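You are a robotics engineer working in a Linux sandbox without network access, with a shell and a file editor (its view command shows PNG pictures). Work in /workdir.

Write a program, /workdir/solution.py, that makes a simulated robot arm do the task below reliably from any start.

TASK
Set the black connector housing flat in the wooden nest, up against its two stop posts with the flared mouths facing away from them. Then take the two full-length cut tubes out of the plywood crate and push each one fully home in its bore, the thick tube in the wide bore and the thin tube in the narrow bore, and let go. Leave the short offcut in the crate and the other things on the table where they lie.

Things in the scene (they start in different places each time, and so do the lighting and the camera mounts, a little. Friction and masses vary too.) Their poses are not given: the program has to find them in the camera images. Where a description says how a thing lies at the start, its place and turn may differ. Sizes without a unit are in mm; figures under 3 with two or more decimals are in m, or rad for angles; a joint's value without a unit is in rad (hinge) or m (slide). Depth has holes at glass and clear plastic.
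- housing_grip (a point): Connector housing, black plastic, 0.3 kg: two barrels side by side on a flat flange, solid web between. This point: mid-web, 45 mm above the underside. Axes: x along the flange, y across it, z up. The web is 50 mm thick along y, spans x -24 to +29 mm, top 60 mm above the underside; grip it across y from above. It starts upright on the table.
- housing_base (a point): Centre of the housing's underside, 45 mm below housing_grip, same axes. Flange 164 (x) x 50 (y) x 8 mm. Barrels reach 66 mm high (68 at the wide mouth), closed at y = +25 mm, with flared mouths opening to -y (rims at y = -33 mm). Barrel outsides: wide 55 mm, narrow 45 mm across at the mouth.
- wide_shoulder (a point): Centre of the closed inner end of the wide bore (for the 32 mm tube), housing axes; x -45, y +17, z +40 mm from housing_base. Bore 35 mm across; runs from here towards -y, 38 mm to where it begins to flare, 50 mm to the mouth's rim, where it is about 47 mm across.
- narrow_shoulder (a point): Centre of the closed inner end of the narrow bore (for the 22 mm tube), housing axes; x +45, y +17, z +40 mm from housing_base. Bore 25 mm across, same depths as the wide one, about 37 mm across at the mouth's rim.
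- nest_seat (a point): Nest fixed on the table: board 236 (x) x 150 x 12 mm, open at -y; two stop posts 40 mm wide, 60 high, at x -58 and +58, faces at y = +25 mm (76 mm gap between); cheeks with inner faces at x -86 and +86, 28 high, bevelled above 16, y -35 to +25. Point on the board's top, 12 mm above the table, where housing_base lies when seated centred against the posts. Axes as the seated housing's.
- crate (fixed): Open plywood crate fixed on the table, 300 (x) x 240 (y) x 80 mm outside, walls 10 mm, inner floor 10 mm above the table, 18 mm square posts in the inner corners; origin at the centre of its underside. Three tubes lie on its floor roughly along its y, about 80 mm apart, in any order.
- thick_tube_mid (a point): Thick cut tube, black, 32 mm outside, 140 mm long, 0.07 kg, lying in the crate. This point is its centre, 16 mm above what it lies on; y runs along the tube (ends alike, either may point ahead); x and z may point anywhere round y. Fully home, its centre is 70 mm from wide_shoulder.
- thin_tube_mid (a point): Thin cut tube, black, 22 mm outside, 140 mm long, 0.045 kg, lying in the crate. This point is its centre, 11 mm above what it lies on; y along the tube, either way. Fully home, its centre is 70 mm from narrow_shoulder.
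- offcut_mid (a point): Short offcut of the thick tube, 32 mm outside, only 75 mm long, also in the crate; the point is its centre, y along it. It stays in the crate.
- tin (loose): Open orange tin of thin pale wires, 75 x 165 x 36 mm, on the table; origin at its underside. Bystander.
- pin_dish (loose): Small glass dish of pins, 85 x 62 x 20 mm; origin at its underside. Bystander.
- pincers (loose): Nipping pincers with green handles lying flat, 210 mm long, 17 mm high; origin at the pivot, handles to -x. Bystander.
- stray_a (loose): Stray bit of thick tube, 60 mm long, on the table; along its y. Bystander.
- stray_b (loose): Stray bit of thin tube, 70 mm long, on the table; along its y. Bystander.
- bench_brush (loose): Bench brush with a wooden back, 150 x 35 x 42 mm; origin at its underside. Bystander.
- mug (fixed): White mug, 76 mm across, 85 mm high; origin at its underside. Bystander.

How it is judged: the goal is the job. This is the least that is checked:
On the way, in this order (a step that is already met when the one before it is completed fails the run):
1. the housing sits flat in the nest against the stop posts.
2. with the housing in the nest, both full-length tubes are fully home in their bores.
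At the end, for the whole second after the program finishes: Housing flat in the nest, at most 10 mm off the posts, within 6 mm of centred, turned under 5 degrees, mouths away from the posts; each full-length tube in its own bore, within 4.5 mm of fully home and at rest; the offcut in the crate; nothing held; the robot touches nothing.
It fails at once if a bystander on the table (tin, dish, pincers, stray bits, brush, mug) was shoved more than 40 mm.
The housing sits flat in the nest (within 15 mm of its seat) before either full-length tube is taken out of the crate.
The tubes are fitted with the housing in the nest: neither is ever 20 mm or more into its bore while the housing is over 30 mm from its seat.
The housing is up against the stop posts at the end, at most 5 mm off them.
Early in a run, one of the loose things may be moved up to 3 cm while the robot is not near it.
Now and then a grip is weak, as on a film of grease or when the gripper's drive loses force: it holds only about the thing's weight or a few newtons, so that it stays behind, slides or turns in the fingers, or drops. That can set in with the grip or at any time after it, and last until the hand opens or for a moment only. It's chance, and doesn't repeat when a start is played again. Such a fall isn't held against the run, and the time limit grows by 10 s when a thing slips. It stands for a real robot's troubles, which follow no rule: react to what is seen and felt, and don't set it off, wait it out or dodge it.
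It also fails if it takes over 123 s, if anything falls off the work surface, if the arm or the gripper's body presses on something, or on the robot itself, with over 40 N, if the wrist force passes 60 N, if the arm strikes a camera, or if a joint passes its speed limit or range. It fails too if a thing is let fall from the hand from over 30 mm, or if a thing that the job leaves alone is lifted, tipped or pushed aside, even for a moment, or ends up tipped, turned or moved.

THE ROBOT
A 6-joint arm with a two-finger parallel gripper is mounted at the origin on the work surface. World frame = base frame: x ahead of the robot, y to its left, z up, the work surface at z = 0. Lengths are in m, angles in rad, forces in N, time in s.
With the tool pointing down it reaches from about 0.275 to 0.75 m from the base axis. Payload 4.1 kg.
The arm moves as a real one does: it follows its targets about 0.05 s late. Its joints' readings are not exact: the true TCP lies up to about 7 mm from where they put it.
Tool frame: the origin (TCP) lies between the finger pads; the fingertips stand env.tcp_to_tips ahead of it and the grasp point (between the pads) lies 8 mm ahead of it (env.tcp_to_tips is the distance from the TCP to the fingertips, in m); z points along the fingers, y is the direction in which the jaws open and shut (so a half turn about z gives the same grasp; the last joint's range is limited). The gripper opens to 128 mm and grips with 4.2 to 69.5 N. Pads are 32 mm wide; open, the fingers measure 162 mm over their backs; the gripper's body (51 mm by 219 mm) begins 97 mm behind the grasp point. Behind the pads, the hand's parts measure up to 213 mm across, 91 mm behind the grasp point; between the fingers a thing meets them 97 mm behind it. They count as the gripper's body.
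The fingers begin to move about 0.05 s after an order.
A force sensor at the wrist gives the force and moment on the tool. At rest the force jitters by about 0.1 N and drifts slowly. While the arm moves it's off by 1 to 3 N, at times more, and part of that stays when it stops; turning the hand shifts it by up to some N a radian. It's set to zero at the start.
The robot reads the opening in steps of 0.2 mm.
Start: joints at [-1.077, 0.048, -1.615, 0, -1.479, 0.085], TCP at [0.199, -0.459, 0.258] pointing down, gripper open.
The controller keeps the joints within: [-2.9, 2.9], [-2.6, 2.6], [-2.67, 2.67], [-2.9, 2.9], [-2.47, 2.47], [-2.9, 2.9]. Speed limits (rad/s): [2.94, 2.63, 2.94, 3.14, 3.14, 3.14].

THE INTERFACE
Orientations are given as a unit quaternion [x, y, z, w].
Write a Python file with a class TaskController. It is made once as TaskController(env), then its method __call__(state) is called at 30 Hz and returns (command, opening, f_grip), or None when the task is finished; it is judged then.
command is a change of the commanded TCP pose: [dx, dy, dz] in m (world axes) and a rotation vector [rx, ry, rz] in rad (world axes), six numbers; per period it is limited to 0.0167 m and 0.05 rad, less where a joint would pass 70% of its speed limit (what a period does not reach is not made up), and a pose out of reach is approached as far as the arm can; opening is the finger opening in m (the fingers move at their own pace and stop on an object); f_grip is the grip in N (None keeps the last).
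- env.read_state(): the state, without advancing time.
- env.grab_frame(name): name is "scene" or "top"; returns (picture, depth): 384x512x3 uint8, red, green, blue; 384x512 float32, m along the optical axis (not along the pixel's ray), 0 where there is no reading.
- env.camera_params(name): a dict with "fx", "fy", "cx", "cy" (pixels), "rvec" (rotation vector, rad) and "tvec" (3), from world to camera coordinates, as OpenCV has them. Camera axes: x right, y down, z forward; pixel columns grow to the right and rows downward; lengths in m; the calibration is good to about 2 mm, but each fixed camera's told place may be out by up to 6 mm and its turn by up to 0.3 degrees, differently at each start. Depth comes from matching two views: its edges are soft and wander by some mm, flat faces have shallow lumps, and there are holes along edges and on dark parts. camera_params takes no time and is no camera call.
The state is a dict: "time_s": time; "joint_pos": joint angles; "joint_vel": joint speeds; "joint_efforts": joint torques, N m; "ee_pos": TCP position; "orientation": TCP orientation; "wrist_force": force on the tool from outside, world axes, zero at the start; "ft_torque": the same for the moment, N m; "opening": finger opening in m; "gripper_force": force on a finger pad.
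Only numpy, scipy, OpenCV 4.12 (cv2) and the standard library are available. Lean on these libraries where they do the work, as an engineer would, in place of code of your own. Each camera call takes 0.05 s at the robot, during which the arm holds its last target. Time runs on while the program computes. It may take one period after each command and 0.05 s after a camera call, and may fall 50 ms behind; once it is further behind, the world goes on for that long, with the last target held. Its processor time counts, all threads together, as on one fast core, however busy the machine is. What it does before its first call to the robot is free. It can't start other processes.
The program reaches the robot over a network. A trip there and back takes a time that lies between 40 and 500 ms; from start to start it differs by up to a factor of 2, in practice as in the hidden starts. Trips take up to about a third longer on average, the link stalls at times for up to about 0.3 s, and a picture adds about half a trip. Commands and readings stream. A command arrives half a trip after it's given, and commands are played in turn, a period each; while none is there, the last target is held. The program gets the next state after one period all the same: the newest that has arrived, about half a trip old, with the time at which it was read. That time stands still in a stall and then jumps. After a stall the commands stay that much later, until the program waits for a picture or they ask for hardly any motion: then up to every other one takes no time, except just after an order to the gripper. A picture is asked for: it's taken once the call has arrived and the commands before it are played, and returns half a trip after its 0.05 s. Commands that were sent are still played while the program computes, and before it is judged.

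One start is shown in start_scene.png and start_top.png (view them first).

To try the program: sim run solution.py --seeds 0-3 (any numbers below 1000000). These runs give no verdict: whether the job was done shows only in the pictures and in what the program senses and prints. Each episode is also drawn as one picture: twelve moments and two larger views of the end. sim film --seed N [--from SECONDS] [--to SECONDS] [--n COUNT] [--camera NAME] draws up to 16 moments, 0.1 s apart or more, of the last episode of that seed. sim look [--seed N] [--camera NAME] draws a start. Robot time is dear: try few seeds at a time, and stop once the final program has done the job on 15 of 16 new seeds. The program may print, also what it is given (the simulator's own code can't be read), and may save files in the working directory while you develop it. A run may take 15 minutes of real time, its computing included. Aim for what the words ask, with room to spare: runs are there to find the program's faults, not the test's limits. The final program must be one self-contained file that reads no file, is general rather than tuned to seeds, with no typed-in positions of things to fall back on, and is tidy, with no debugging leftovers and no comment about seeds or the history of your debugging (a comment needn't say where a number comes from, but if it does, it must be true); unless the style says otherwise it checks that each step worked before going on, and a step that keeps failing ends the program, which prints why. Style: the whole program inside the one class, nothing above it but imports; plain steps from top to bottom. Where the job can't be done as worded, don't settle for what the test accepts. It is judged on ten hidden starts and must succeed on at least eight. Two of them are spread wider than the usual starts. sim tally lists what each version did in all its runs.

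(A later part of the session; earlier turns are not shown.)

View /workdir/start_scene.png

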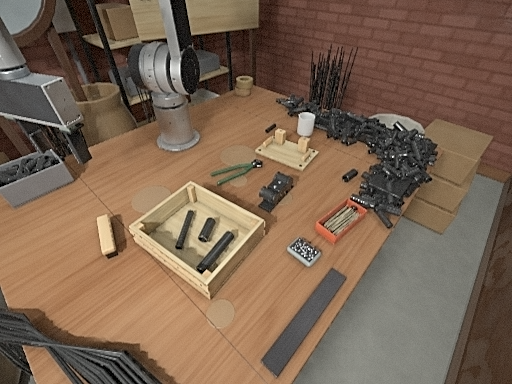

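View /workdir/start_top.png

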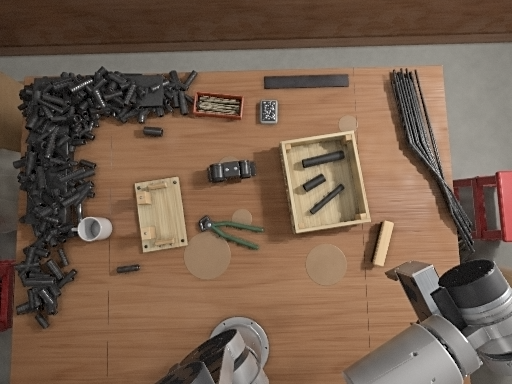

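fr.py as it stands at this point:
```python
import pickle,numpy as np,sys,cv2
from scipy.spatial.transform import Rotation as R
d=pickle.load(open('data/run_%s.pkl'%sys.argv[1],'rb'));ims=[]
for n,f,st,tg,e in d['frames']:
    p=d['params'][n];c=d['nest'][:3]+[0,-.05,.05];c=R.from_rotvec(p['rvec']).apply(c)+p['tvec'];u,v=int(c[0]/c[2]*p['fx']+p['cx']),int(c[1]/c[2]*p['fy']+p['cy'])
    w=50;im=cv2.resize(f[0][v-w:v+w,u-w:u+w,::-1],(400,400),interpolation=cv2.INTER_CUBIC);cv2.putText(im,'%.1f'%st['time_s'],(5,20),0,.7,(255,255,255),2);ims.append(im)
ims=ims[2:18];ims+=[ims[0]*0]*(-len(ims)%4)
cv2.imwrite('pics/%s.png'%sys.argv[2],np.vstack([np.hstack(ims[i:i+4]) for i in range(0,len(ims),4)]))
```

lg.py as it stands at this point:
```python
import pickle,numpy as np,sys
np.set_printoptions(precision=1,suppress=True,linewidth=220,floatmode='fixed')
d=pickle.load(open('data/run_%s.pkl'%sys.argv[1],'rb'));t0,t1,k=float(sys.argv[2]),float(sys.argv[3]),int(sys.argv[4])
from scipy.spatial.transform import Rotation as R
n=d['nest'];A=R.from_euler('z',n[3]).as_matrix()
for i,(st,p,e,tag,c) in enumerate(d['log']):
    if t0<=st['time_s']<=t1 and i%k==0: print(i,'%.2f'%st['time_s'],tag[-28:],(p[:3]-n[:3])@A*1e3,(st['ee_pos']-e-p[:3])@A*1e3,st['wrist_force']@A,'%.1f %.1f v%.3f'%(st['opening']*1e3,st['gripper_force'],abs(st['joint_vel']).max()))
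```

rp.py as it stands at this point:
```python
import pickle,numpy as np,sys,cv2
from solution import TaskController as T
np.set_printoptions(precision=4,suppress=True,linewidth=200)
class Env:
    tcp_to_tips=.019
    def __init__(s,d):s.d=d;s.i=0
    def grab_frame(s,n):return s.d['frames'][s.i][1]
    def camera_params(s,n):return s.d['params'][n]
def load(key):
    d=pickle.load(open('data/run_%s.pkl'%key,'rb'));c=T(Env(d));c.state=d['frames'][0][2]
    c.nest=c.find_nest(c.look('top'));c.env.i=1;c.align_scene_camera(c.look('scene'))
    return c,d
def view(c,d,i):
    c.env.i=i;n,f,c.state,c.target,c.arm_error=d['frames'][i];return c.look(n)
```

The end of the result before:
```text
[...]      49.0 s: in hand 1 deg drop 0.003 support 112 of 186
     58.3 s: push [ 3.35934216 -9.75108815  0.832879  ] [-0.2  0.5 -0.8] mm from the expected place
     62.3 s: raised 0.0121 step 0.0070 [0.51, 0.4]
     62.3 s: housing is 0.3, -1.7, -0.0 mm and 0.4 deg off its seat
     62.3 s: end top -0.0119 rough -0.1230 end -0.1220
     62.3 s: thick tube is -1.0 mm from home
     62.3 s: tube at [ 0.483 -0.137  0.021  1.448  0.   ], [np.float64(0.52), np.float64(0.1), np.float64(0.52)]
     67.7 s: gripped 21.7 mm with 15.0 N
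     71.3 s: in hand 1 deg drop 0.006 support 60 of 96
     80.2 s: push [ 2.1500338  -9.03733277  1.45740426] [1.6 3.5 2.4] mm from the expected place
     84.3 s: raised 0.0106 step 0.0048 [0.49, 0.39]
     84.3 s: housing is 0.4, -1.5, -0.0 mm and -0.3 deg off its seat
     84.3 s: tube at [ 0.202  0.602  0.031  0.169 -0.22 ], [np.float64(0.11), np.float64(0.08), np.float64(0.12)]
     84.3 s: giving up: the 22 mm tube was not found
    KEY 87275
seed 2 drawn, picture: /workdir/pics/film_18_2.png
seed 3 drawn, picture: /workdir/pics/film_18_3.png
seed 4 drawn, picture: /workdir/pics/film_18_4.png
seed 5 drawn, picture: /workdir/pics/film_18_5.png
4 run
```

```bash
cd /workdir; python3 fr.py 76009 a; python3 lg.py 76009 25 61 5 | cut -c1-150; cat > t4.py <<'E'
from rp import *
for k in sys.argv[1:]:
  c,d=load(k);v=view(c,d,len(d['frames'])-1);c.housing=c.find_housing(v)
  for n,dm,bx in c.TUBES:
    x = c.local(c.nest, c.housing[:3])[0] + bx
    print(np.array([c.top_height(v, c.nest, (x, y), (0.006, 0.003))-.052-dm/2 for y in np.arange(-.035,-.15,-.006)]).round(3)*1e3)
E
python3 t4.py 76009 87275 94206 54951
```

View /workdir/pics/a.png

```text
705 25.11 g/pick/wait_for_fingers/hold [  47.4 -213.7   41.0] [0.5 0.0 0.9] [ 2.7  0.1 -0.0] 76.0 0.0 v0.001
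710 25.27 g/pick/wait_for_fingers/hold [  47.4 -213.7   41.0] [0.5 0.0 0.9] [ 2.4  0.3 -0.0] 70.2 0.0 v0.001
715 25.45 g/pick/wait_for_fingers/hold [  47.4 -213.7   41.0] [0.6 0.0 0.9] [0.5 1.1 3.2] 49.9 17.0 v0.001
720 25.62 /pick_and_place_housing/move [  47.4 -213.7   44.2] [ 0.6  0.0 -2.3] [1.0 0.9 3.2] 49.9 17.0 v0.001
725 25.78 /pick_and_place_housing/move [  47.4 -213.7   58.6] [  0.6   0.0 -16.7] [1.2 1.1 2.8] 49.9 17.0 v0.003
730 25.95 /pick_and_place_housing/move [  47.4 -213.7   78.5] [ -0.3  -0.2 -35.9] [ 2.8  0.0 -3.5] 49.9 17.0 v0.084
735 26.11 /pick_and_place_housing/move [  47.4 -213.7   92.2] [ -1.6  -0.5 -39.5] [ 2.5  0.0 -3.0] 49.9 17.0 v0.203
740 26.27 /pick_and_place_housing/move [  47.4 -213.7   95.0] [  0.7   0.1 -19.3] [ 2.9  0.5 -3.4] 49.9 17.0 v0.229
745 26.43 ace_housing/move/settle/hold [  47.4 -213.7   95.0] [ 2.0  0.3 -2.5] [ 2.7  0.4 -2.0] 49.9 17.0 v0.136
750 26.62 ace_housing/move/settle/hold [  47.4 -213.7   95.0] [0.8 0.1 1.3] [ 2.9  0.3 -2.5] 49.9 17.0 v0.017
755 26.78 /pick_and_place_housing/move [  47.4 -213.7   95.0] [-0.4 -0.2 -0.7] [ 2.9  0.2 -3.4] 49.9 17.0 v0.009
760 26.95 /pick_and_place_housing/move [  47.2 -213.0   95.0] [-0.3 -0.9 -0.9] [ 2.8  0.5 -2.8] 49.9 17.0 v0.001
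765 27.12 /pick_and_place_housing/move [  46.5 -210.5   95.0] [ 0.3 -3.4 -0.9] [ 2.8  0.5 -2.8] 49.9 17.0 v0.001
770 27.27 /pick_and_place_housing/move [  45.2 -205.5   95.0] [ 1.7 -8.4 -0.9] [ 2.9  0.4 -2.7] 49.9 17.0 v0.069
775 27.45 /pick_and_place_housing/move [  43.1 -197.5   95.0] [  3.4 -14.1  -0.6] [ 2.9 -0.1 -3.1] 49.9 17.0 v0.219
780 27.58 /pick_and_place_housing/move [  40.2 -186.7   95.0] [  5.3 -21.3  -0.2] [ 2.5  0.5 -2.6] 49.9 17.0 v0.358
785 27.77 /pick_and_place_housing/move [  36.6 -173.3   95.0] [  6.6 -26.5  -0.1] [ 2.7 -0.1 -3.0] 49.9 17.0 v0.582
790 27.95 /pick_and_place_housing/move [  32.5 -157.8   95.0] [  7.8 -31.2  -0.2] [ 3.1  0.5 -2.7] 49.9 17.0 v0.777
795 28.11 /pick_and_place_housing/move [  28.0 -141.0   95.0] [  9.0 -35.7  -0.1] [ 3.3  1.7 -3.2] 49.9 17.0 v0.931
800 28.29 /pick_and_place_housing/move [  23.4 -123.6   95.0] [  9.2 -36.4  -0.1] [ 2.8  0.3 -2.7] 49.9 17.0 v1.066
805 28.45 /pick_and_place_housing/move [  18.8 -106.5   95.0] [  9.4 -37.6  -0.1] [ 3.6  2.7 -3.0] 49.9 17.0 v1.132
810 28.62 /pick_and_place_housing/move [ 14.6 -90.4  95.0] [  8.6 -35.4   0.1] [ 2.7  2.2 -2.5] 49.9 17.0 v1.151
815 28.78 /pick_and_place_housing/move [ 10.8 -76.3  95.0] [  8.3 -33.0   0.3] [ 2.6  2.5 -3.3] 49.9 17.0 v1.116
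820 28.95 /pick_and_place_housing/move [  7.7 -64.5  95.0] [  7.2 -28.3   0.2] [ 1.7  3.2 -2.6] 49.9 17.0 v1.028
825 29.11 /pick_and_place_housing/move [  5.3 -55.6  95.0] [  5.9 -23.4   0.2] [ 2.1  2.7 -2.6] 49.9 17.0 v0.900
830 29.27 /pick_and_place_housing/move [  3.7 -49.6  95.0] [  4.3 -17.5   0.1] [ 1.0  1.4 -3.0] 49.9 17.0 v0.739
835 29.45 /pick_and_place_housing/move [  2.8 -46.3  95.0] [  2.4 -10.3   0.1] [ 1.7  2.9 -2.5] 49.9 17.0 v0.529
840 29.62 /pick_and_place_housing/move [  2.5 -44.9  95.0] [ 1.0 -5.1  0.1] [ 0.9  3.3 -3.0] 49.9 17.0 v0.337
845 29.78 /pick_and_place_housing/move [  2.5 -38.1  94.6] [ 0.1 -8.3  0.5] [ 1.5  2.1 -2.5] 49.9 17.0 v0.165
850 29.95 /pick_and_place_housing/move [  2.5 -22.8  93.9] [ -0.0 -22.3   1.2] [ 1.1  2.1 -2.9] 49.9 17.0 v0.034
855 30.12 /pick_and_place_housing/move [ 2.5 -9.5 93.2] [ -0.1 -31.0   1.9] [ 0.5  1.2 -3.1] 49.9 17.0 v0.098
860 30.29 /pick_and_place_housing/move [ 2.5 -6.0 92.0] [  0.2 -18.6   2.4] [ 0.7  2.8 -3.1] 49.9 17.0 v0.169
865 30.46 /pick_and_place_housing/move [ 2.5 -6.0 86.0] [-0.0 -3.1  6.5] [ 1.5  3.3 -3.2] 49.9 17.0 v0.098
870 30.62 /pick_and_place_housing/move [ 2.5 -6.0 82.1] [-0.3  0.9  9.7] [ 1.5  2.5 -2.6] 49.9 17.0 v0.011
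875 30.78 ace_housing/move/settle/hold [ 2.5 -6.0 82.0] [0.1 0.4 6.4] [ 0.9  2.3 -1.8] 49.9 17.0 v0.084
880 30.94 ace_housing/move/settle/hold [ 2.5 -6.0 82.0] [-0.7 -0.5  0.1] [ 1.4  2.1 -3.3] 49.9 17.0 v0.035
885 31.12 /pick_and_place_housing/feel [ 2.5 -6.0 81.5] [-0.8 -0.6 -0.6] [ 1.0  2.4 -3.2] 49.9 17.0 v0.005
890 31.28 /pick_and_place_housing/feel [ 2.5 -6.0 79.0] [-0.2 -0.2  2.6] [ 1.2  2.3 -2.9] 49.9 17.0 v0.003
895 31.43 /pick_and_place_housing/feel [ 2.5 -6.0 78.1] [ 0.0 -0.1  3.8] [ 1.0  2.4 -2.8] 49.9 17.0 v0.016
900 31.59 /pick_and_place_housing/feel [ 2.5 -6.0 77.5] [0.9 0.5 3.4] [ 1.0  2.2 -3.1] 49.9 17.0 v0.023
905 31.77 /pick_and_place_housing/feel [ 2.5 -6.0 75.3] [-0.1 -0.2  2.7] [ 0.9  2.4 -3.1] 49.9 17.0 v0.007
910 31.96 /pick_and_place_housing/feel [ 2.5 -6.0 74.1] [0.2 0.0 3.6] [ 1.2  2.4 -2.7] 49.9 17.0 v0.014
915 32.11 /pick_and_place_housing/feel [ 2.5 -6.0 73.0] [0.3 0.1 3.0] [ 0.9  2.1 -3.0] 49.9 17.0 v0.024
920 32.29 /pick_and_place_housing/feel [ 2.5 -6.0 70.8] [-0.3 -0.3  2.8] [ 0.9  2.4 -3.2] 49.9 17.0 v0.009
925 32.45 /pick_and_place_housing/feel [ 2.5 -6.0 69.8] [0.2 0.0 3.5] [ 1.0  2.6 -3.1] 49.9 17.0 v0.021
930 32.62 /pick_and_place_housing/feel [ 2.5 -6.0 68.4] [ 0.1 -0.0  2.7] [ 0.8  2.4 -2.7] 49.9 17.0 v0.020
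935 32.77 /pick_and_place_housing/feel [ 2.5 -6.0 66.3] [-0.3 -0.3  3.1] [ 1.2  2.5 -2.8] 49.9 17.0 v0.008
940 32.95 /pick_and_place_housing/feel [ 2.5 -6.0 65.4] [0.3 0.1 3.5] [ 0.9  2.2 -2.7] 49.9 17.0 v0.025
945 33.12 /pick_and_place_housing/feel [ 2.5 -6.0 63.7] [-0.0 -0.1  2.7] [ 1.1  2.6 -3.0] 49.9 17.0 v0.015
950 33.29 /pick_and_place_housing/feel [ 2.5 -6.0 62.0] [-0.2 -0.2  3.2] [ 1.2  2.3 -2.7] 49.9 17.0 v0.011
955 33.44 /pick_and_place_housing/feel [ 2.5 -6.0 61.1] [0.2 0.1 3.4] [ 1.2  2.4 -2.7] 49.9 17.0 v0.024
960 33.60 /pick_and_place_housing/feel [ 2.5 -6.0 59.4] [-0.0 -0.1  2.9] [ 0.7  2.4 -3.0] 49.9 17.0 v0.015
965 33.78 /pick_and_place_housing/feel [ 2.5 -6.0 57.7] [-0.1 -0.2  3.3] [ 1.2  2.3 -2.7] 49.9 17.0 v0.010
970 33.84 /pick_and_place_housing/feel [ 2.5 -6.0 57.0] [ 0.0 -0.1  3.8] [ 1.4  2.6 -2.8] 49.9 17.0 v0.016
975 34.12 /pick_and_place_housing/feel [ 2.5 -6.0 55.9] [-0.2 -0.2  2.0] [ 1.2  2.5 -3.2] 49.9 17.0 v0.010
980 34.26 /pick_and_place_housing/feel [ 2.5 -6.0 54.2] [-0.2 -0.2  3.5] [ 1.1  2.5 -2.8] 49.9 17.0 v0.012
985 34.45 /pick_and_place_housing/feel [ 2.5 -6.0 53.6] [0.2 0.0 3.6] [ 1.0  2.2 -3.1] 49.9 17.0 v0.009
990 34.61 /pick_and_place_housing/feel [ 2.5 -6.0 52.2] [0.1 0.1 2.9] [ 1.2  2.6 -1.8] 49.9 17.0 v0.021
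995 34.79 _and_place_housing/feel/move [ 2.5 -6.0 53.3] [-0.2 -0.1  0.7] [-2.8  0.4 13.0] 49.9 17.0 v0.001
1000 34.94 _and_place_housing/feel/move [ 2.5 -6.0 54.4] [-0.2 -0.1 -0.5] [-4.0 -0.1 14.0] 49.9 17.0 v0.001
1005 35.09 /pick_and_place_housing/move [ 2.5 -6.0 54.9] [-0.2 -0.1 -1.0] [-5.0 -1.1 21.3] 49.9 17.0 v0.001
1010 35.28 /pick_and_place_housing/move [ 2.5 -6.0 55.6] [-0.2 -0.1 -1.7] [-0.8  0.8  2.9] 49.9 17.0 v0.002
1015 35.44 _and_place_housing/feel/hold [ 2.5 -6.0 55.6] [-0.2 -0.1 -1.7] [ 0.9  1.7 -0.6] 49.9 17.0 v0.002
1020 35.62 /pick_and_place_housing/feel [ 2.5 -4.2 55.6] [-0.5 -2.1 -0.9] [ 1.2  2.5 -2.9] 49.9 17.0 v0.008
1025 35.78 /pick_and_place_housing/feel [ 2.5 -3.3 55.6] [-0.1 -2.7 -0.2] [ 1.1  2.6 -3.0] 49.9 17.0 v0.005
1030 35.95 /pick_and_place_housing/feel [ 2.5 -2.4 55.6] [ 0.2 -2.1  0.7] [ 1.2  2.1 -2.8] 49.9 17.0 v0.025
1035 36.10 /pick_and_place_housing/feel [ 2.5 -0.8 55.6] [ 0.3 -2.3  0.5] [ 1.0  2.9 -2.9] 49.9 17.0 v0.014
1040 36.29 /pick_and_place_housing/feel [ 2.5 -0.2 55.6] [-0.2 -2.6 -0.1] [ 1.2  2.4 -2.8] 49.9 17.0 v0.013
1045 36.43 /pick_and_place_housing/feel [ 2.5  1.0 55.6] [ 0.0 -2.2  0.1] [ 1.4 -0.3 -2.4] 49.9 17.0 v0.018
1050 36.59 /pick_and_place_housing/feel [ 2.5  1.7 55.6] [ 0.0 -2.8 -0.1] [ 2.4 -3.5 -1.2] 49.9 17.0 v0.004
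1055 36.79 _and_place_housing/feel/move [ 2.5  1.1 55.6] [ 0.1 -1.9 -0.0] [ 3.5 -8.1 -1.7] 49.9 17.0 v0.013
1060 36.95 _and_place_housing/feel/move [ 2.5 -0.7 55.6] [ 0.1 -0.0 -0.1] [  3.6 -10.5  -0.4] 49.9 17.0 v0.005
1065 37.12 elease/wait_for_fingers/hold [ 2.5 -0.7 55.6] [ 0.1  0.0 -0.2] [  4.0 -10.3  -0.3] 49.9 17.0 v0.003
1070 37.27 elease/wait_for_fingers/hold [ 2.5 -0.7 55.6] [-0.1 -0.2 -0.3] [ 2.2 -0.8 -2.3] 49.9 17.0 v0.017
1075 37.27 elease/wait_for_fingers/hold [ 2.5 -0.7 55.6] [-0.1 -0.2 -0.3] [ 2.2 -0.8 -2.3] 49.9 17.0 v0.017
1080 37.61 elease/wait_for_fingers/hold [ 2.5 -0.7 55.6] [-0.2  0.6  0.1] [ 1.1  2.3 -0.2] 71.4 0.0 v0.001
1085 37.78 seat_housing/survey/move [ 2.5 -0.7 55.9] [-0.0  0.5 -0.1] [ 1.2  2.4 -0.1] 72.0 0.0 v0.003
1090 37.94 seat_housing/survey/move [ 2.5 -0.7 63.4] [-0.1  0.2 -7.7] [ 1.1  2.4 -0.2] 72.0 0.0 v0.002
1095 38.12 seat_housing/survey/move [ 2.5 -0.7 82.7] [ -0.1   0.1 -27.0] [ 1.0  2.3 -0.1] 72.0 0.0 v0.002
1100 38.27 seat_housing/survey/move [  2.5  -0.7 105.4] [ -1.3  -0.7 -46.7] [ 0.8  2.8 -1.1] 72.0 0.0 v0.134
1105 38.45 seat_housing/survey/move [  2.5  -0.7 120.0] [ -0.8  -0.4 -42.1] [ 0.9  3.1 -0.4] 72.0 0.0 v0.256
1110 38.62 seat_housing/survey/move [  2.2  -1.1 123.2] [  1.3   1.2 -17.6] [0.9 2.3 0.2] 72.0 0.0 v0.242
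1115 38.77 seat_housing/survey/move [  1.0  -2.4 123.9] [ 2.9  2.8 -2.9] [0.9 2.7 0.0] 72.0 0.0 v0.126
1120 38.93 seat_housing/survey/move [ -1.6  -5.3 125.5] [ 4.5  5.0 -1.5] [ 1.1  2.3 -0.0] 72.0 0.0 v0.036
1125 39.12 seat_housing/survey/move [ -5.9 -10.1 128.2] [ 6.7  7.8 -6.0] [ 1.3  2.7 -0.1] 72.0 0.0 v0.125
1130 39.29 seat_housing/survey/move [-12.2 -17.0 132.0] [10.6 11.9 -7.7] [ 1.2  3.2 -0.7] 72.0 0.0 v0.247
1135 39.45 seat_housing/survey/move [-20.4 -26.1 137.1] [15.3 16.9 -9.3] [ 1.1  2.6 -0.3] 72.0 0.0 v0.374
1140 39.62 seat_housing/survey/move [-30.5 -37.3 143.3] [ 19.5  21.6 -12.1] [ 2.5  3.2 -0.4] 72.0 0.0 v0.519
1145 39.78 seat_housing/survey/move [-42.5 -50.6 150.7] [ 23.5  26.1 -14.7] [ 1.5  3.5 -1.1] 72.0 0.0 v0.668
1150 39.95 seat_housing/survey/move [-56.1 -65.7 159.1] [ 27.2  30.3 -17.0] [ 1.7  2.7 -0.1] 72.0 0.0 v0.810
1155 40.12 seat_housing/survey/move [-71.0 -82.2 168.3] [ 30.4  33.9 -19.0] [ 1.9  2.7 -0.3] 72.0 0.0 v0.937
1160 40.19 seat_housing/survey/move [-86.9 -99.9 178.1] [ 40.5  45.1 -25.2] [ 1.7  2.8 -0.7] 72.0 0.0 v0.992
1165 40.43 seat_housing/survey/move [-103.5 -118.3  188.3] [ 37.4  41.7 -22.8] [1.1 0.2 0.4] 72.0 0.0 v0.239
1170 40.62 seat_housing/survey/move [-120.4 -137.0  198.7] [ 43.8  48.3 -27.4] [ 3.6  2.8 -1.2] 72.0 0.0 v1.170
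1175 40.77 seat_housing/survey/move [-137.1 -155.6  209.0] [ 44.1  49.3 -28.8] [ 2.9  2.6 -0.5] 72.0 0.0 v1.212
1180 40.96 seat_housing/survey/move [-153.4 -173.6  219.0] [ 42.5  47.2 -25.9] [ 3.4  1.8 -0.5] 72.0 0.0 v1.227
1185 41.12 seat_housing/survey/move [-168.7 -190.6  228.5] [ 41.8  46.4 -25.7] [ 2.3  1.7 -1.0] 72.0 0.0 v1.209
1190 41.28 seat_housing/survey/move [-182.8 -206.3  237.2] [ 39.3  43.6 -24.2] [3.9 0.3 0.1] 72.0 0.0 v1.160
1195 41.45 seat_housing/survey/move [-195.4 -220.3  244.9] [ 36.0  40.0 -22.0] [3.4 0.4 0.2] 72.0 0.0 v1.085
1200 41.62 seat_housing/survey/move [-206.3 -232.3  251.6] [ 31.9  35.5 -19.4] [ 2.0  0.4 -0.4] 72.0 0.0 v0.986
1205 41.76 seat_housing/survey/move [-215.3 -242.3  257.2] [ 29.3  32.5 -17.7] [1.8 0.5 0.8] 72.0 0.0 v0.888
1210 41.94 seat_housing/survey/move [-222.3 -250.0  261.5] [ 22.9  25.4 -13.7] [ 2.4 -0.5  0.2] 72.0 0.0 v0.744
1215 42.12 seat_housing/survey/move [-227.3 -255.6  264.6] [16.9 18.6 -9.9] [ 2.6 -1.2  0.0] 72.0 0.0 v0.598
1220 42.29 seat_housing/survey/move [-230.5 -259.2  266.6] [12.0 13.1 -6.9] [ 1.8 -0.9  0.0] 72.0 0.0 v0.461
1225 42.44 seat_housing/survey/move [-232.2 -261.1  267.6] [ 8.1  8.8 -4.5] [ 1.7 -0.3 -0.3] 72.0 0.0 v0.341
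1230 42.61 seat_housing/survey/move [-232.8 -261.7  268.0] [ 4.3  4.6 -2.2] [ 1.6 -1.4 -0.0] 72.0 0.0 v0.223
1235 42.77 sing/survey/move/settle/hold [-232.9 -261.8  268.0] [ 1.6  1.7 -0.9] [ 1.9 -0.7 -0.3] 72.0 0.0 v0.120
1240 42.95 sing/survey/move/settle/hold [-232.9 -261.8  268.0] [ 0.3  0.3 -0.2] [ 1.7 -0.6 -0.0] 72.0 0.0 v0.042
1245 43.92 it_tube/fetch_tube/pick/move [-232.7 -262.0  267.8] [-0.2  0.1  0.2] [ 2.0 -0.4 -0.1] 72.0 0.0 v0.002
1250 44.08 it_tube/fetch_tube/pick/move [-230.1 -265.4  265.4] [-2.8  3.5  2.6] [ 1.9 -0.2 -0.2] 72.0 0.0 v0.001
1255 44.26 it_tube/fetch_tube/pick/move [-222.5 -275.3  258.3] [-10.4  13.2   9.7] [ 1.7 -0.5 -0.5] 60.9 0.0 v0.076
1260 44.42 it_tube/fetch_tube/pick/move [-209.2 -292.8  245.7] [-21.6  28.3  21.0] [ 1.3  0.1 -0.1] 58.1 0.0 v0.362
1265 44.58 it_tube/fetch_tube/pick/move [-190.7 -317.0  228.3] [-33.5  44.2  32.6] [ 2.1 -0.1  0.7] 57.9 0.0 v0.793
1270 44.75 it_tube/fetch_tube/pick/move [-168.7 -345.8  207.5] [-42.5  55.8  41.0] [1.8 0.3 0.5] 57.9 0.0 v1.265
1275 44.91 it_tube/fetch_tube/pick/move [-145.3 -376.4  185.5] [-49.4  63.9  46.5] [1.8 0.4 0.4] 57.9 0.0 v1.575
1280 45.08 it_tube/fetch_tube/pick/move [-123.1 -405.5  164.6] [-49.4  63.0  45.6] [ 1.7  0.4 -0.2] 57.9 0.0 v1.733
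1285 45.25 it_tube/fetch_tube/pick/move [-104.2 -430.3  146.7] [-45.2  56.9  40.9] [2.4 0.5 0.3] 57.9 0.0 v1.692
1290 45.42 it_tube/fetch_tube/pick/move [ -90.3 -448.4  133.7] [-36.7  45.5  32.1] [ 2.9  0.5 -0.1] 57.9 0.0 v1.491
1295 45.57 it_tube/fetch_tube/pick/move [ -82.2 -459.0  126.1] [-27.2  32.9  22.6] [ 3.8 -0.1 -1.2] 57.9 0.0 v1.207
1300 45.75 it_tube/fetch_tube/pick/move [ -79.2 -463.0  122.5] [-13.9  15.5  10.4] [ 3.8  0.5 -1.6] 57.9 0.0 v0.783
1305 45.91 it_tube/fetch_tube/pick/move [ -79.0 -463.3  112.5] [-5.5  4.8 12.4] [3.1 0.8 0.1] 57.9 0.0 v0.412
1310 46.08 it_tube/fetch_tube/pick/move [ -79.0 -463.3   92.6] [-1.2  0.0 29.1] [2.5 0.8 0.2] 57.9 0.0 v0.097
1315 46.24 it_tube/fetch_tube/pick/move [ -79.0 -463.3   72.9] [ 1.5 -0.8 44.4] [2.5 0.8 1.4] 57.9 0.0 v0.187
1320 46.42 it_tube/fetch_tube/pick/move [ -79.0 -463.3   63.6] [ 0.1 -0.3 31.3] [ 3.0  0.9 -0.9] 57.9 0.0 v0.288
1325 46.58 it_tube/fetch_tube/pick/move [ -79.0 -463.3   62.8] [-2.0  0.4  9.6] [ 2.8  1.5 -0.3] 57.9 0.0 v0.219
1330 46.74 it_tube/fetch_tube/pick/move [ -79.0 -463.3   55.9] [-1.8  0.4  5.9] [ 2.6  1.6 -0.6] 57.9 0.0 v0.065
1335 46.90 it_tube/fetch_tube/pick/move [ -79.0 -463.3   40.5] [-0.3 -0.0 21.9] [2.7 1.4 0.1] 57.9 0.0 v0.021
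1340 47.08 it_tube/fetch_tube/pick/move [ -79.0 -463.3   26.9] [ 2.8 -0.8 32.5] [3.1 1.1 0.8] 57.9 0.0 v0.165
1345 47.23 it_tube/fetch_tube/pick/move [ -79.0 -463.3   23.0] [ 1.1 -0.4 21.6] [3.0 0.6 0.6] 57.9 0.0 v0.218
1350 47.42 h_tube/pick/move/settle/hold [ -79.0 -463.3   23.0] [-2.3  0.6  0.7] [ 2.8  1.3 -0.6] 57.9 0.0 v0.112
1355 47.58 h_tube/pick/move/settle/hold [ -79.0 -463.3   23.0] [-1.4  0.4 -1.7] [ 2.5  1.2 -0.3] 57.9 0.0 v0.019
1360 47.74 h_tube/pick/move/settle/hold [ -79.0 -463.3   23.0] [ 0.3 -0.1  0.5] [ 3.4  0.6 -0.0] 57.9 0.0 v0.018
1365 47.92 e/pick/wait_for_fingers/hold [ -79.0 -463.3   23.0] [ 0.6 -0.1  0.9] [ 3.0  1.2 -0.0] 57.9 0.0 v0.001
1370 48.09 e/pick/wait_for_fingers/hold [ -79.0 -463.3   23.0] [ 0.6 -0.1  0.9] [ 2.9  1.0 -0.1] 57.9 0.0 v0.001
1375 48.26 e/pick/wait_for_fingers/hold [ -79.0 -463.3   23.0] [ 0.6 -0.2  0.9] [ 2.9  1.0 -0.1] 33.2 0.0 v0.003
1380 48.42 fit_tube/fetch_tube/move [ -79.0 -463.3   23.0] [ 0.6 -0.2  0.9] [ 3.1  1.0 -0.9] 31.6 15.0 v0.001
1385 48.58 fit_tube/fetch_tube/move [ -79.0 -463.3   28.2] [ 0.6 -0.2 -4.3] [ 3.2  1.0 -1.0] 31.6 15.0 v0.002
1390 48.75 fit_tube/fetch_tube/move [ -79.0 -463.3   46.8] [  0.6  -0.2 -22.9] [ 3.1  1.1 -1.0] 31.6 15.0 v0.001
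1395 48.92 fit_tube/fetch_tube/move [ -79.0 -463.3   75.2] [ -1.1   0.3 -48.4] [ 3.0  0.9 -1.9] 31.6 15.0 v0.157
1400 49.08 fit_tube/fetch_tube/move [ -79.0 -463.3  102.7] [ -1.4   0.4 -59.0] [ 4.1  1.4 -2.4] 31.6 15.0 v0.321
1405 49.25 fit_tube/fetch_tube/move [ -79.0 -463.3  119.3] [  0.4  -0.1 -44.9] [ 2.2  0.8 -1.0] 31.6 15.0 v0.394
1410 49.42 fit_tube/fetch_tube/move [ -79.0 -463.3  123.0] [  1.8  -0.5 -17.3] [2.5 1.0 0.7] 31.6 15.0 v0.307
1415 49.58 /fetch_tube/move/settle/hold [ -79.0 -463.3  123.0] [ 2.2 -0.6 -0.8] [ 3.4  0.8 -0.7] 31.6 15.0 v0.132
1420 49.76 /fetch_tube/move/settle/hold [ -79.0 -463.3  123.0] [ 0.4 -0.1  0.6] [ 3.1  1.0 -0.7] 31.6 15.0 v0.021
1425 49.92 fit_tube/fetch_tube/move [ -78.9 -462.7  123.0] [-0.7 -0.4 -1.0] [ 2.9  0.9 -1.0] 31.6 15.0 v0.006
1430 50.05 fit_tube/fetch_tube/move [ -78.1 -453.7  123.0] [-1.6 -9.4 -1.1] [ 3.1  0.9 -0.9] 31.6 15.0 v0.002
1435 50.25 fit_tube/fetch_tube/move [ -75.7 -428.4  123.0] [ -3.9 -34.6  -1.1] [ 2.9  0.4 -1.0] 31.6 15.0 v0.051
1440 50.42 fit_tube/fetch_tube/move [ -71.7 -386.0  123.0] [ -7.1 -69.7  -1.1] [ 2.6 -0.4 -2.2] 31.6 15.0 v0.312
1445 50.58 fit_tube/fetch_tube/move [ -66.5 -330.7  123.0] [ -10.4 -104.2   -0.8] [ 3.1 -0.0 -1.0] 31.6 15.0 v0.629
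1450 50.75 fit_tube/fetch_tube/move [ -60.9 -270.0  123.0] [ -12.4 -122.7   -0.5] [ 2.9 -1.2 -0.8] 31.6 15.0 v0.984
1455 50.89 fit_tube/fetch_tube/move [ -55.5 -212.7  123.0] [ -13.7 -134.3   -0.1] [ 3.1  0.6 -0.9] 31.6 15.0 v1.175
1460 51.08 fit_tube/fetch_tube/move [ -51.2 -166.6  123.0] [ -12.1 -110.4    0.3] [ 2.5 -0.6 -0.5] 31.6 15.0 v1.214
1465 51.25 fit_tube/fetch_tube/move [ -48.4 -137.1  123.0] [ -9.0 -80.9   0.4] [ 3.3  2.2 -1.3] 31.6 15.0 v1.041
1470 51.42 fit_tube/fetch_tube/move [ -47.2 -124.6  123.0] [ -5.5 -45.0  -0.2] [ 3.7  1.5 -1.4] 31.6 15.0 v0.742
1475 51.58 fit_tube/fetch_tube/move [ -47.1 -123.0  123.0] [ -2.5 -14.7  -0.8] [ 3.2  0.9 -0.5] 31.6 15.0 v0.405
1480 51.73 /fetch_tube/move/settle/hold [ -47.1 -123.0  123.0] [-1.2 -1.8 -0.9] [ 3.0  1.1 -0.8] 31.6 15.0 v0.155
1485 52.43 fit_tube/fetch_tube/move [ -47.1 -123.0  122.9] [-0.0 -0.4  0.5] [ 2.8  0.2 -0.8] 31.6 15.0 v0.002
1490 52.58 fit_tube/fetch_tube/move [ -47.1 -122.4  119.6] [ 0.2 -0.9  4.0] [ 2.8  0.2 -1.0] 31.6 15.0 v0.002
1495 52.76 fit_tube/fetch_tube/move [ -47.1 -121.1  111.4] [ 0.3 -2.1 12.2] [ 3.0  0.2 -1.0] 31.6 15.0 v0.050
1500 52.92 fit_tube/fetch_tube/move [ -47.1 -119.8  102.8] [ 1.1 -3.1 20.1] [ 3.3  0.3 -1.2] 31.6 15.0 v0.695
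1505 53.09 fit_tube/fetch_tube/move [ -47.1 -119.1   97.6] [ 1.4 -2.8 17.8] [ 2.9  0.8 -0.0] 31.6 15.0 v1.284
1510 53.25 fit_tube/fetch_tube/move [ -47.1 -119.0   87.7] [ 0.7 -1.7 18.1] [ 2.5  1.2 -0.6] 31.6 15.0 v1.122
1515 53.42 fit_tube/fetch_tube/move [ -47.1 -119.0   69.5] [ 0.4 -0.9 29.5] [ 2.9  1.3 -1.0] 31.6 15.0 v0.362
1520 53.60 fit_tube/fetch_tube/move [ -47.1 -119.0   53.9] [ 1.8  0.2 38.0] [3.6 2.0 0.6] 31.6 15.0 v0.183
1525 53.74 fit_tube/fetch_tube/move [ -47.1 -119.0   49.0] [ 0.8  0.0 26.8] [ 3.0  1.9 -0.9] 31.6 15.0 v0.244
1530 53.91 /fetch_tube/move/settle/hold [ -47.1 -119.0   49.0] [-1.7 -0.9  5.8] [ 2.8  1.0 -1.4] 31.6 15.0 v0.174
1535 54.09 /fetch_tube/move/settle/hold [ -47.1 -119.0   49.0] [-1.3 -0.6 -1.9] [ 2.9  1.1 -0.9] 31.6 15.0 v0.017
1540 54.27 /fetch_tube/move/settle/hold [ -47.1 -119.0   49.0] [0.1 0.0 0.3] [ 3.2  1.3 -0.8] 31.6 15.0 v0.019
1545 54.43 be/fetch_tube/push_home/feel [ -47.1 -117.5   49.0] [ 0.5 -1.3  1.0] [ 2.9  1.0 -1.0] 31.6 15.0 v0.002
1550 54.60 be/fetch_tube/push_home/feel [ -47.1 -114.2   49.0] [ 0.5 -4.6  1.0] [ 2.9  1.2 -1.0] 31.6 15.0 v0.003
1555 54.74 be/fetch_tube/push_home/feel [ -47.1 -112.9   49.0] [ 0.5 -5.1  1.1] [ 2.6  1.2 -1.1] 31.6 15.0 v0.050
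1560 54.92 be/fetch_tube/push_home/feel [ -47.1 -109.8   49.0] [ 0.7 -4.0  0.8] [ 2.6  1.3 -0.4] 31.6 15.0 v0.030
1565 55.08 be/fetch_tube/push_home/feel [ -47.1 -107.6   49.0] [ 0.1 -5.2 -0.1] [ 3.0  1.3 -0.9] 31.6 15.0 v0.018
1570 55.27 be/fetch_tube/push_home/feel [ -47.1 -105.9   49.0] [-0.0 -4.5  0.1] [ 2.8  1.0 -0.8] 31.6 15.0 v0.039
1575 55.43 be/fetch_tube/push_home/feel [ -47.1 -103.0   49.0] [ 0.2 -4.3  0.1] [ 2.9  1.4 -1.2] 31.6 15.0 v0.016
1580 55.59 be/fetch_tube/push_home/feel [ -47.1 -101.3   49.0] [-0.1 -5.2 -0.1] [ 2.9  1.1 -1.0] 31.6 15.0 v0.024
1585 55.74 be/fetch_tube/push_home/feel [-47.1 -99.4  49.0] [-0.0 -4.6  0.1] [ 3.1  1.1 -1.0] 31.6 15.0 v0.034
1590 55.92 be/fetch_tube/push_home/feel [-47.1 -96.7  49.0] [ 0.1 -4.7 -0.0] [ 3.0  1.4 -0.5] 31.6 15.0 v0.014
1595 56.07 be/fetch_tube/push_home/feel [-47.1 -95.1  49.0] [-0.1 -5.3 -0.1] [ 3.2  1.0 -1.0] 31.6 15.0 v0.025
1600 56.27 be/fetch_tube/push_home/feel [-47.1 -92.6  49.0] [ 0.1 -4.2  0.1] [ 3.1  1.1 -0.8] 31.6 15.0 v0.028
1605 56.30 be/fetch_tube/push_home/feel [-47.1 -90.9  49.0] [ 0.1 -5.5  0.1] [ 2.9  1.2 -0.9] 31.6 15.0 v0.024
1610 56.58 be/fetch_tube/push_home/feel [-47.1 -89.2  49.0] [ 0.0 -5.1  0.0] [ 3.2  0.9 -0.2] 31.6 15.0 v0.003
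1615 56.76 be/fetch_tube/push_home/feel [-47.1 -88.1  49.0] [-0.1 -5.2  0.1] [ 3.3  0.5 -0.8] 31.6 15.0 v0.031
1620 56.93 be/fetch_tube/push_home/feel [-47.1 -85.9  49.0] [ 0.1 -4.7  0.0] [ 3.3  0.8 -0.3] 31.6 15.0 v0.010
1625 57.10 be/fetch_tube/push_home/feel [-47.1 -84.3  49.0] [-0.0 -5.0 -0.0] [ 3.1  0.8 -0.0] 31.6 15.0 v0.015
1630 57.26 be/fetch_tube/push_home/feel [-47.1 -83.0  49.0] [-0.0 -5.2  0.0] [3.3 0.6 0.1] 31.6 15.0 v0.016
1635 57.43 be/fetch_tube/push_home/feel [-47.1 -81.4  49.0] [-0.0 -4.7  0.1] [ 3.3  0.8 -0.5] 31.6 15.0 v0.025
1640 57.58 be/fetch_tube/push_home/feel [-47.1 -79.5  49.0] [ 0.0 -5.0 -0.0] [ 3.3  0.9 -0.1] 31.6 15.0 v0.016
1645 57.77 be/fetch_tube/push_home/feel [-47.1 -77.9  49.0] [-0.0 -5.1  0.0] [3.3 0.6 0.1] 31.6 15.0 v0.013
1650 57.93 be/fetch_tube/push_home/feel [-47.1 -76.6  49.0] [-0.0 -5.0  0.0] [ 3.5  0.4 -0.1] 31.6 15.0 v0.021
1655 58.08 be/fetch_tube/push_home/feel [-47.1 -74.7  49.0] [ 0.0 -4.9  0.0] [ 3.3  0.5 -0.0] 31.6 15.0 v0.018
1660 58.25 be/fetch_tube/push_home/feel [-47.1 -73.0  49.0] [-0.0 -5.0 -0.0] [ 3.0  0.6 -0.0] 31.6 15.0 v0.016
1665 58.43 be/fetch_tube/push_home/feel [-47.1 -71.6  49.0] [-0.0 -5.1  0.0] [ 3.4  0.3 -0.2] 31.6 15.0 v0.017
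1670 58.59 be/fetch_tube/push_home/feel [-47.1 -70.0  49.0] [-0.0 -4.9  0.0] [ 3.4  0.7 -0.1] 31.6 15.0 v0.019
1675 58.77 be/fetch_tube/push_home/feel [-47.1 -68.2  49.0] [-0.0 -4.9 -0.0] [3.3 0.6 0.2] 31.6 15.0 v0.016
1680 58.92 be/fetch_tube/push_home/feel [-47.1 -66.5  49.0] [-0.0 -5.1  0.0] [3.3 0.7 0.2] 31.6 15.0 v0.016
1685 59.09 be/fetch_tube/push_home/feel [-47.1 -65.1  49.0] [-0.0 -5.1  0.0] [ 3.3  0.7 -0.2] 31.6 15.0 v0.017
1690 59.26 be/fetch_tube/push_home/feel [-47.1 -63.4  49.0] [-0.0 -4.9  0.0] [3.0 1.0 0.1] 31.6 15.0 v0.019
1695 59.42 be/fetch_tube/push_home/feel [-47.1 -61.7  49.0] [-0.0 -4.9 -0.0] [ 3.0  0.9 -0.0] 31.6 15.0 v0.016
1700 59.59 be/fetch_tube/push_home/feel [-47.1 -60.1  49.0] [-0.0 -5.1  0.0] [3.4 0.8 0.0] 31.6 15.0 v0.016
1705 59.75 be/fetch_tube/push_home/feel [-47.1 -58.6  49.0] [-0.0 -5.1  0.0] [ 3.2  0.9 -0.3] 31.6 15.0 v0.019
1710 59.93 be/fetch_tube/push_home/feel [-47.1 -56.9  49.0] [-0.0 -4.9 -0.0] [ 3.1  0.5 -0.2] 31.6 15.0 v0.017
1715 60.10 be/fetch_tube/push_home/feel [-47.1 -55.2  49.0] [-0.0 -5.0 -0.0] [ 3.3  0.8 -0.4] 31.6 15.0 v0.015
1720 60.24 be/fetch_tube/push_home/feel [-47.1 -53.6  49.0] [-0.0 -5.2  0.0] [ 3.1  0.8 -0.0] 31.6 15.0 v0.014
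1725 60.41 be/fetch_tube/push_home/feel [-47.1 -52.7  49.0] [-0.2 -4.7 -0.0] [ 5.2 -6.3 -0.5] 31.6 15.0 v0.025
1730 60.59 tch_tube/push_home/feel/move [-47.1 -53.6  49.0] [-0.2 -3.7 -0.2] [  5.7 -12.1   1.7] 31.6 15.0 v0.015
1735 60.76 tch_tube/push_home/feel/move [-47.1 -56.6  49.0] [-0.2 -0.0 -0.2] [  6.7 -16.1   1.7] 31.6 15.0 v0.013
1740 60.92 elease/wait_for_fingers/hold [-47.1 -57.0  49.0] [-0.1  1.1 -0.3] [  6.8 -17.8   2.0] 31.6 15.0 v0.004
 85.6 s: raised 0.0130 step 0.0053 [0.49, 0.37]
[  4.   1.  -2.  -7. -12. -12. -12. -11. -11. -10. -12. -10. -12. -11. -19. -60. -65. -69. -71. -71.]
[-10. -13. -14. -15. -11. -14. -15. -13. -10. -12. -11. -10. -15. -18. -22. -55. -65. -64. -62. -63.]
 84.8 s: raised 0.0106 step 0.0048 [0.49, 0.39]
[ -1.  -8.  -5.  -7.  -4.  -9. -10.  -8.  -9. -10. -12. -15. -17. -17. -18. -30. -62. -69. -70. -68.]
[ -2. -20. -37. -24. -26. -16. -15. -15. -15. -15. -16. -11. -13. -14. -34. -61. -59. -60. -62. -63.]
 81.3 s: raised 0.0102 step 0.0072 [0.37, 0.51]
[  1.  -4.  -5.  -5.  -6.  -8.  -8.  -7.  -8.  -9. -11. -14. -17. -15. -19. -49. -71. -70. -69. -69.]
[-16.  -9.  -8. -10. -12. -14. -11. -15. -15. -17. -14. -15. -10. -18. -17. -54. -68. -65. -67. -68.]
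 89.3 s: raised 0.0109 step 0.0049 [0.37, 0.5]
[  3.  -2.  -6.  -5.  -6.  -6.  -8.  -7.  -7.  -5.  -6.  -7.  -9. -11. -30. -64. -67. -66. -67. -66.]
[ -1.  -5.  -4.  -5.  -8.  -7.  -9. -11. -13. -14. -11. -11. -13. -13. -18. -42. -56. -60. -61. -62.]
```

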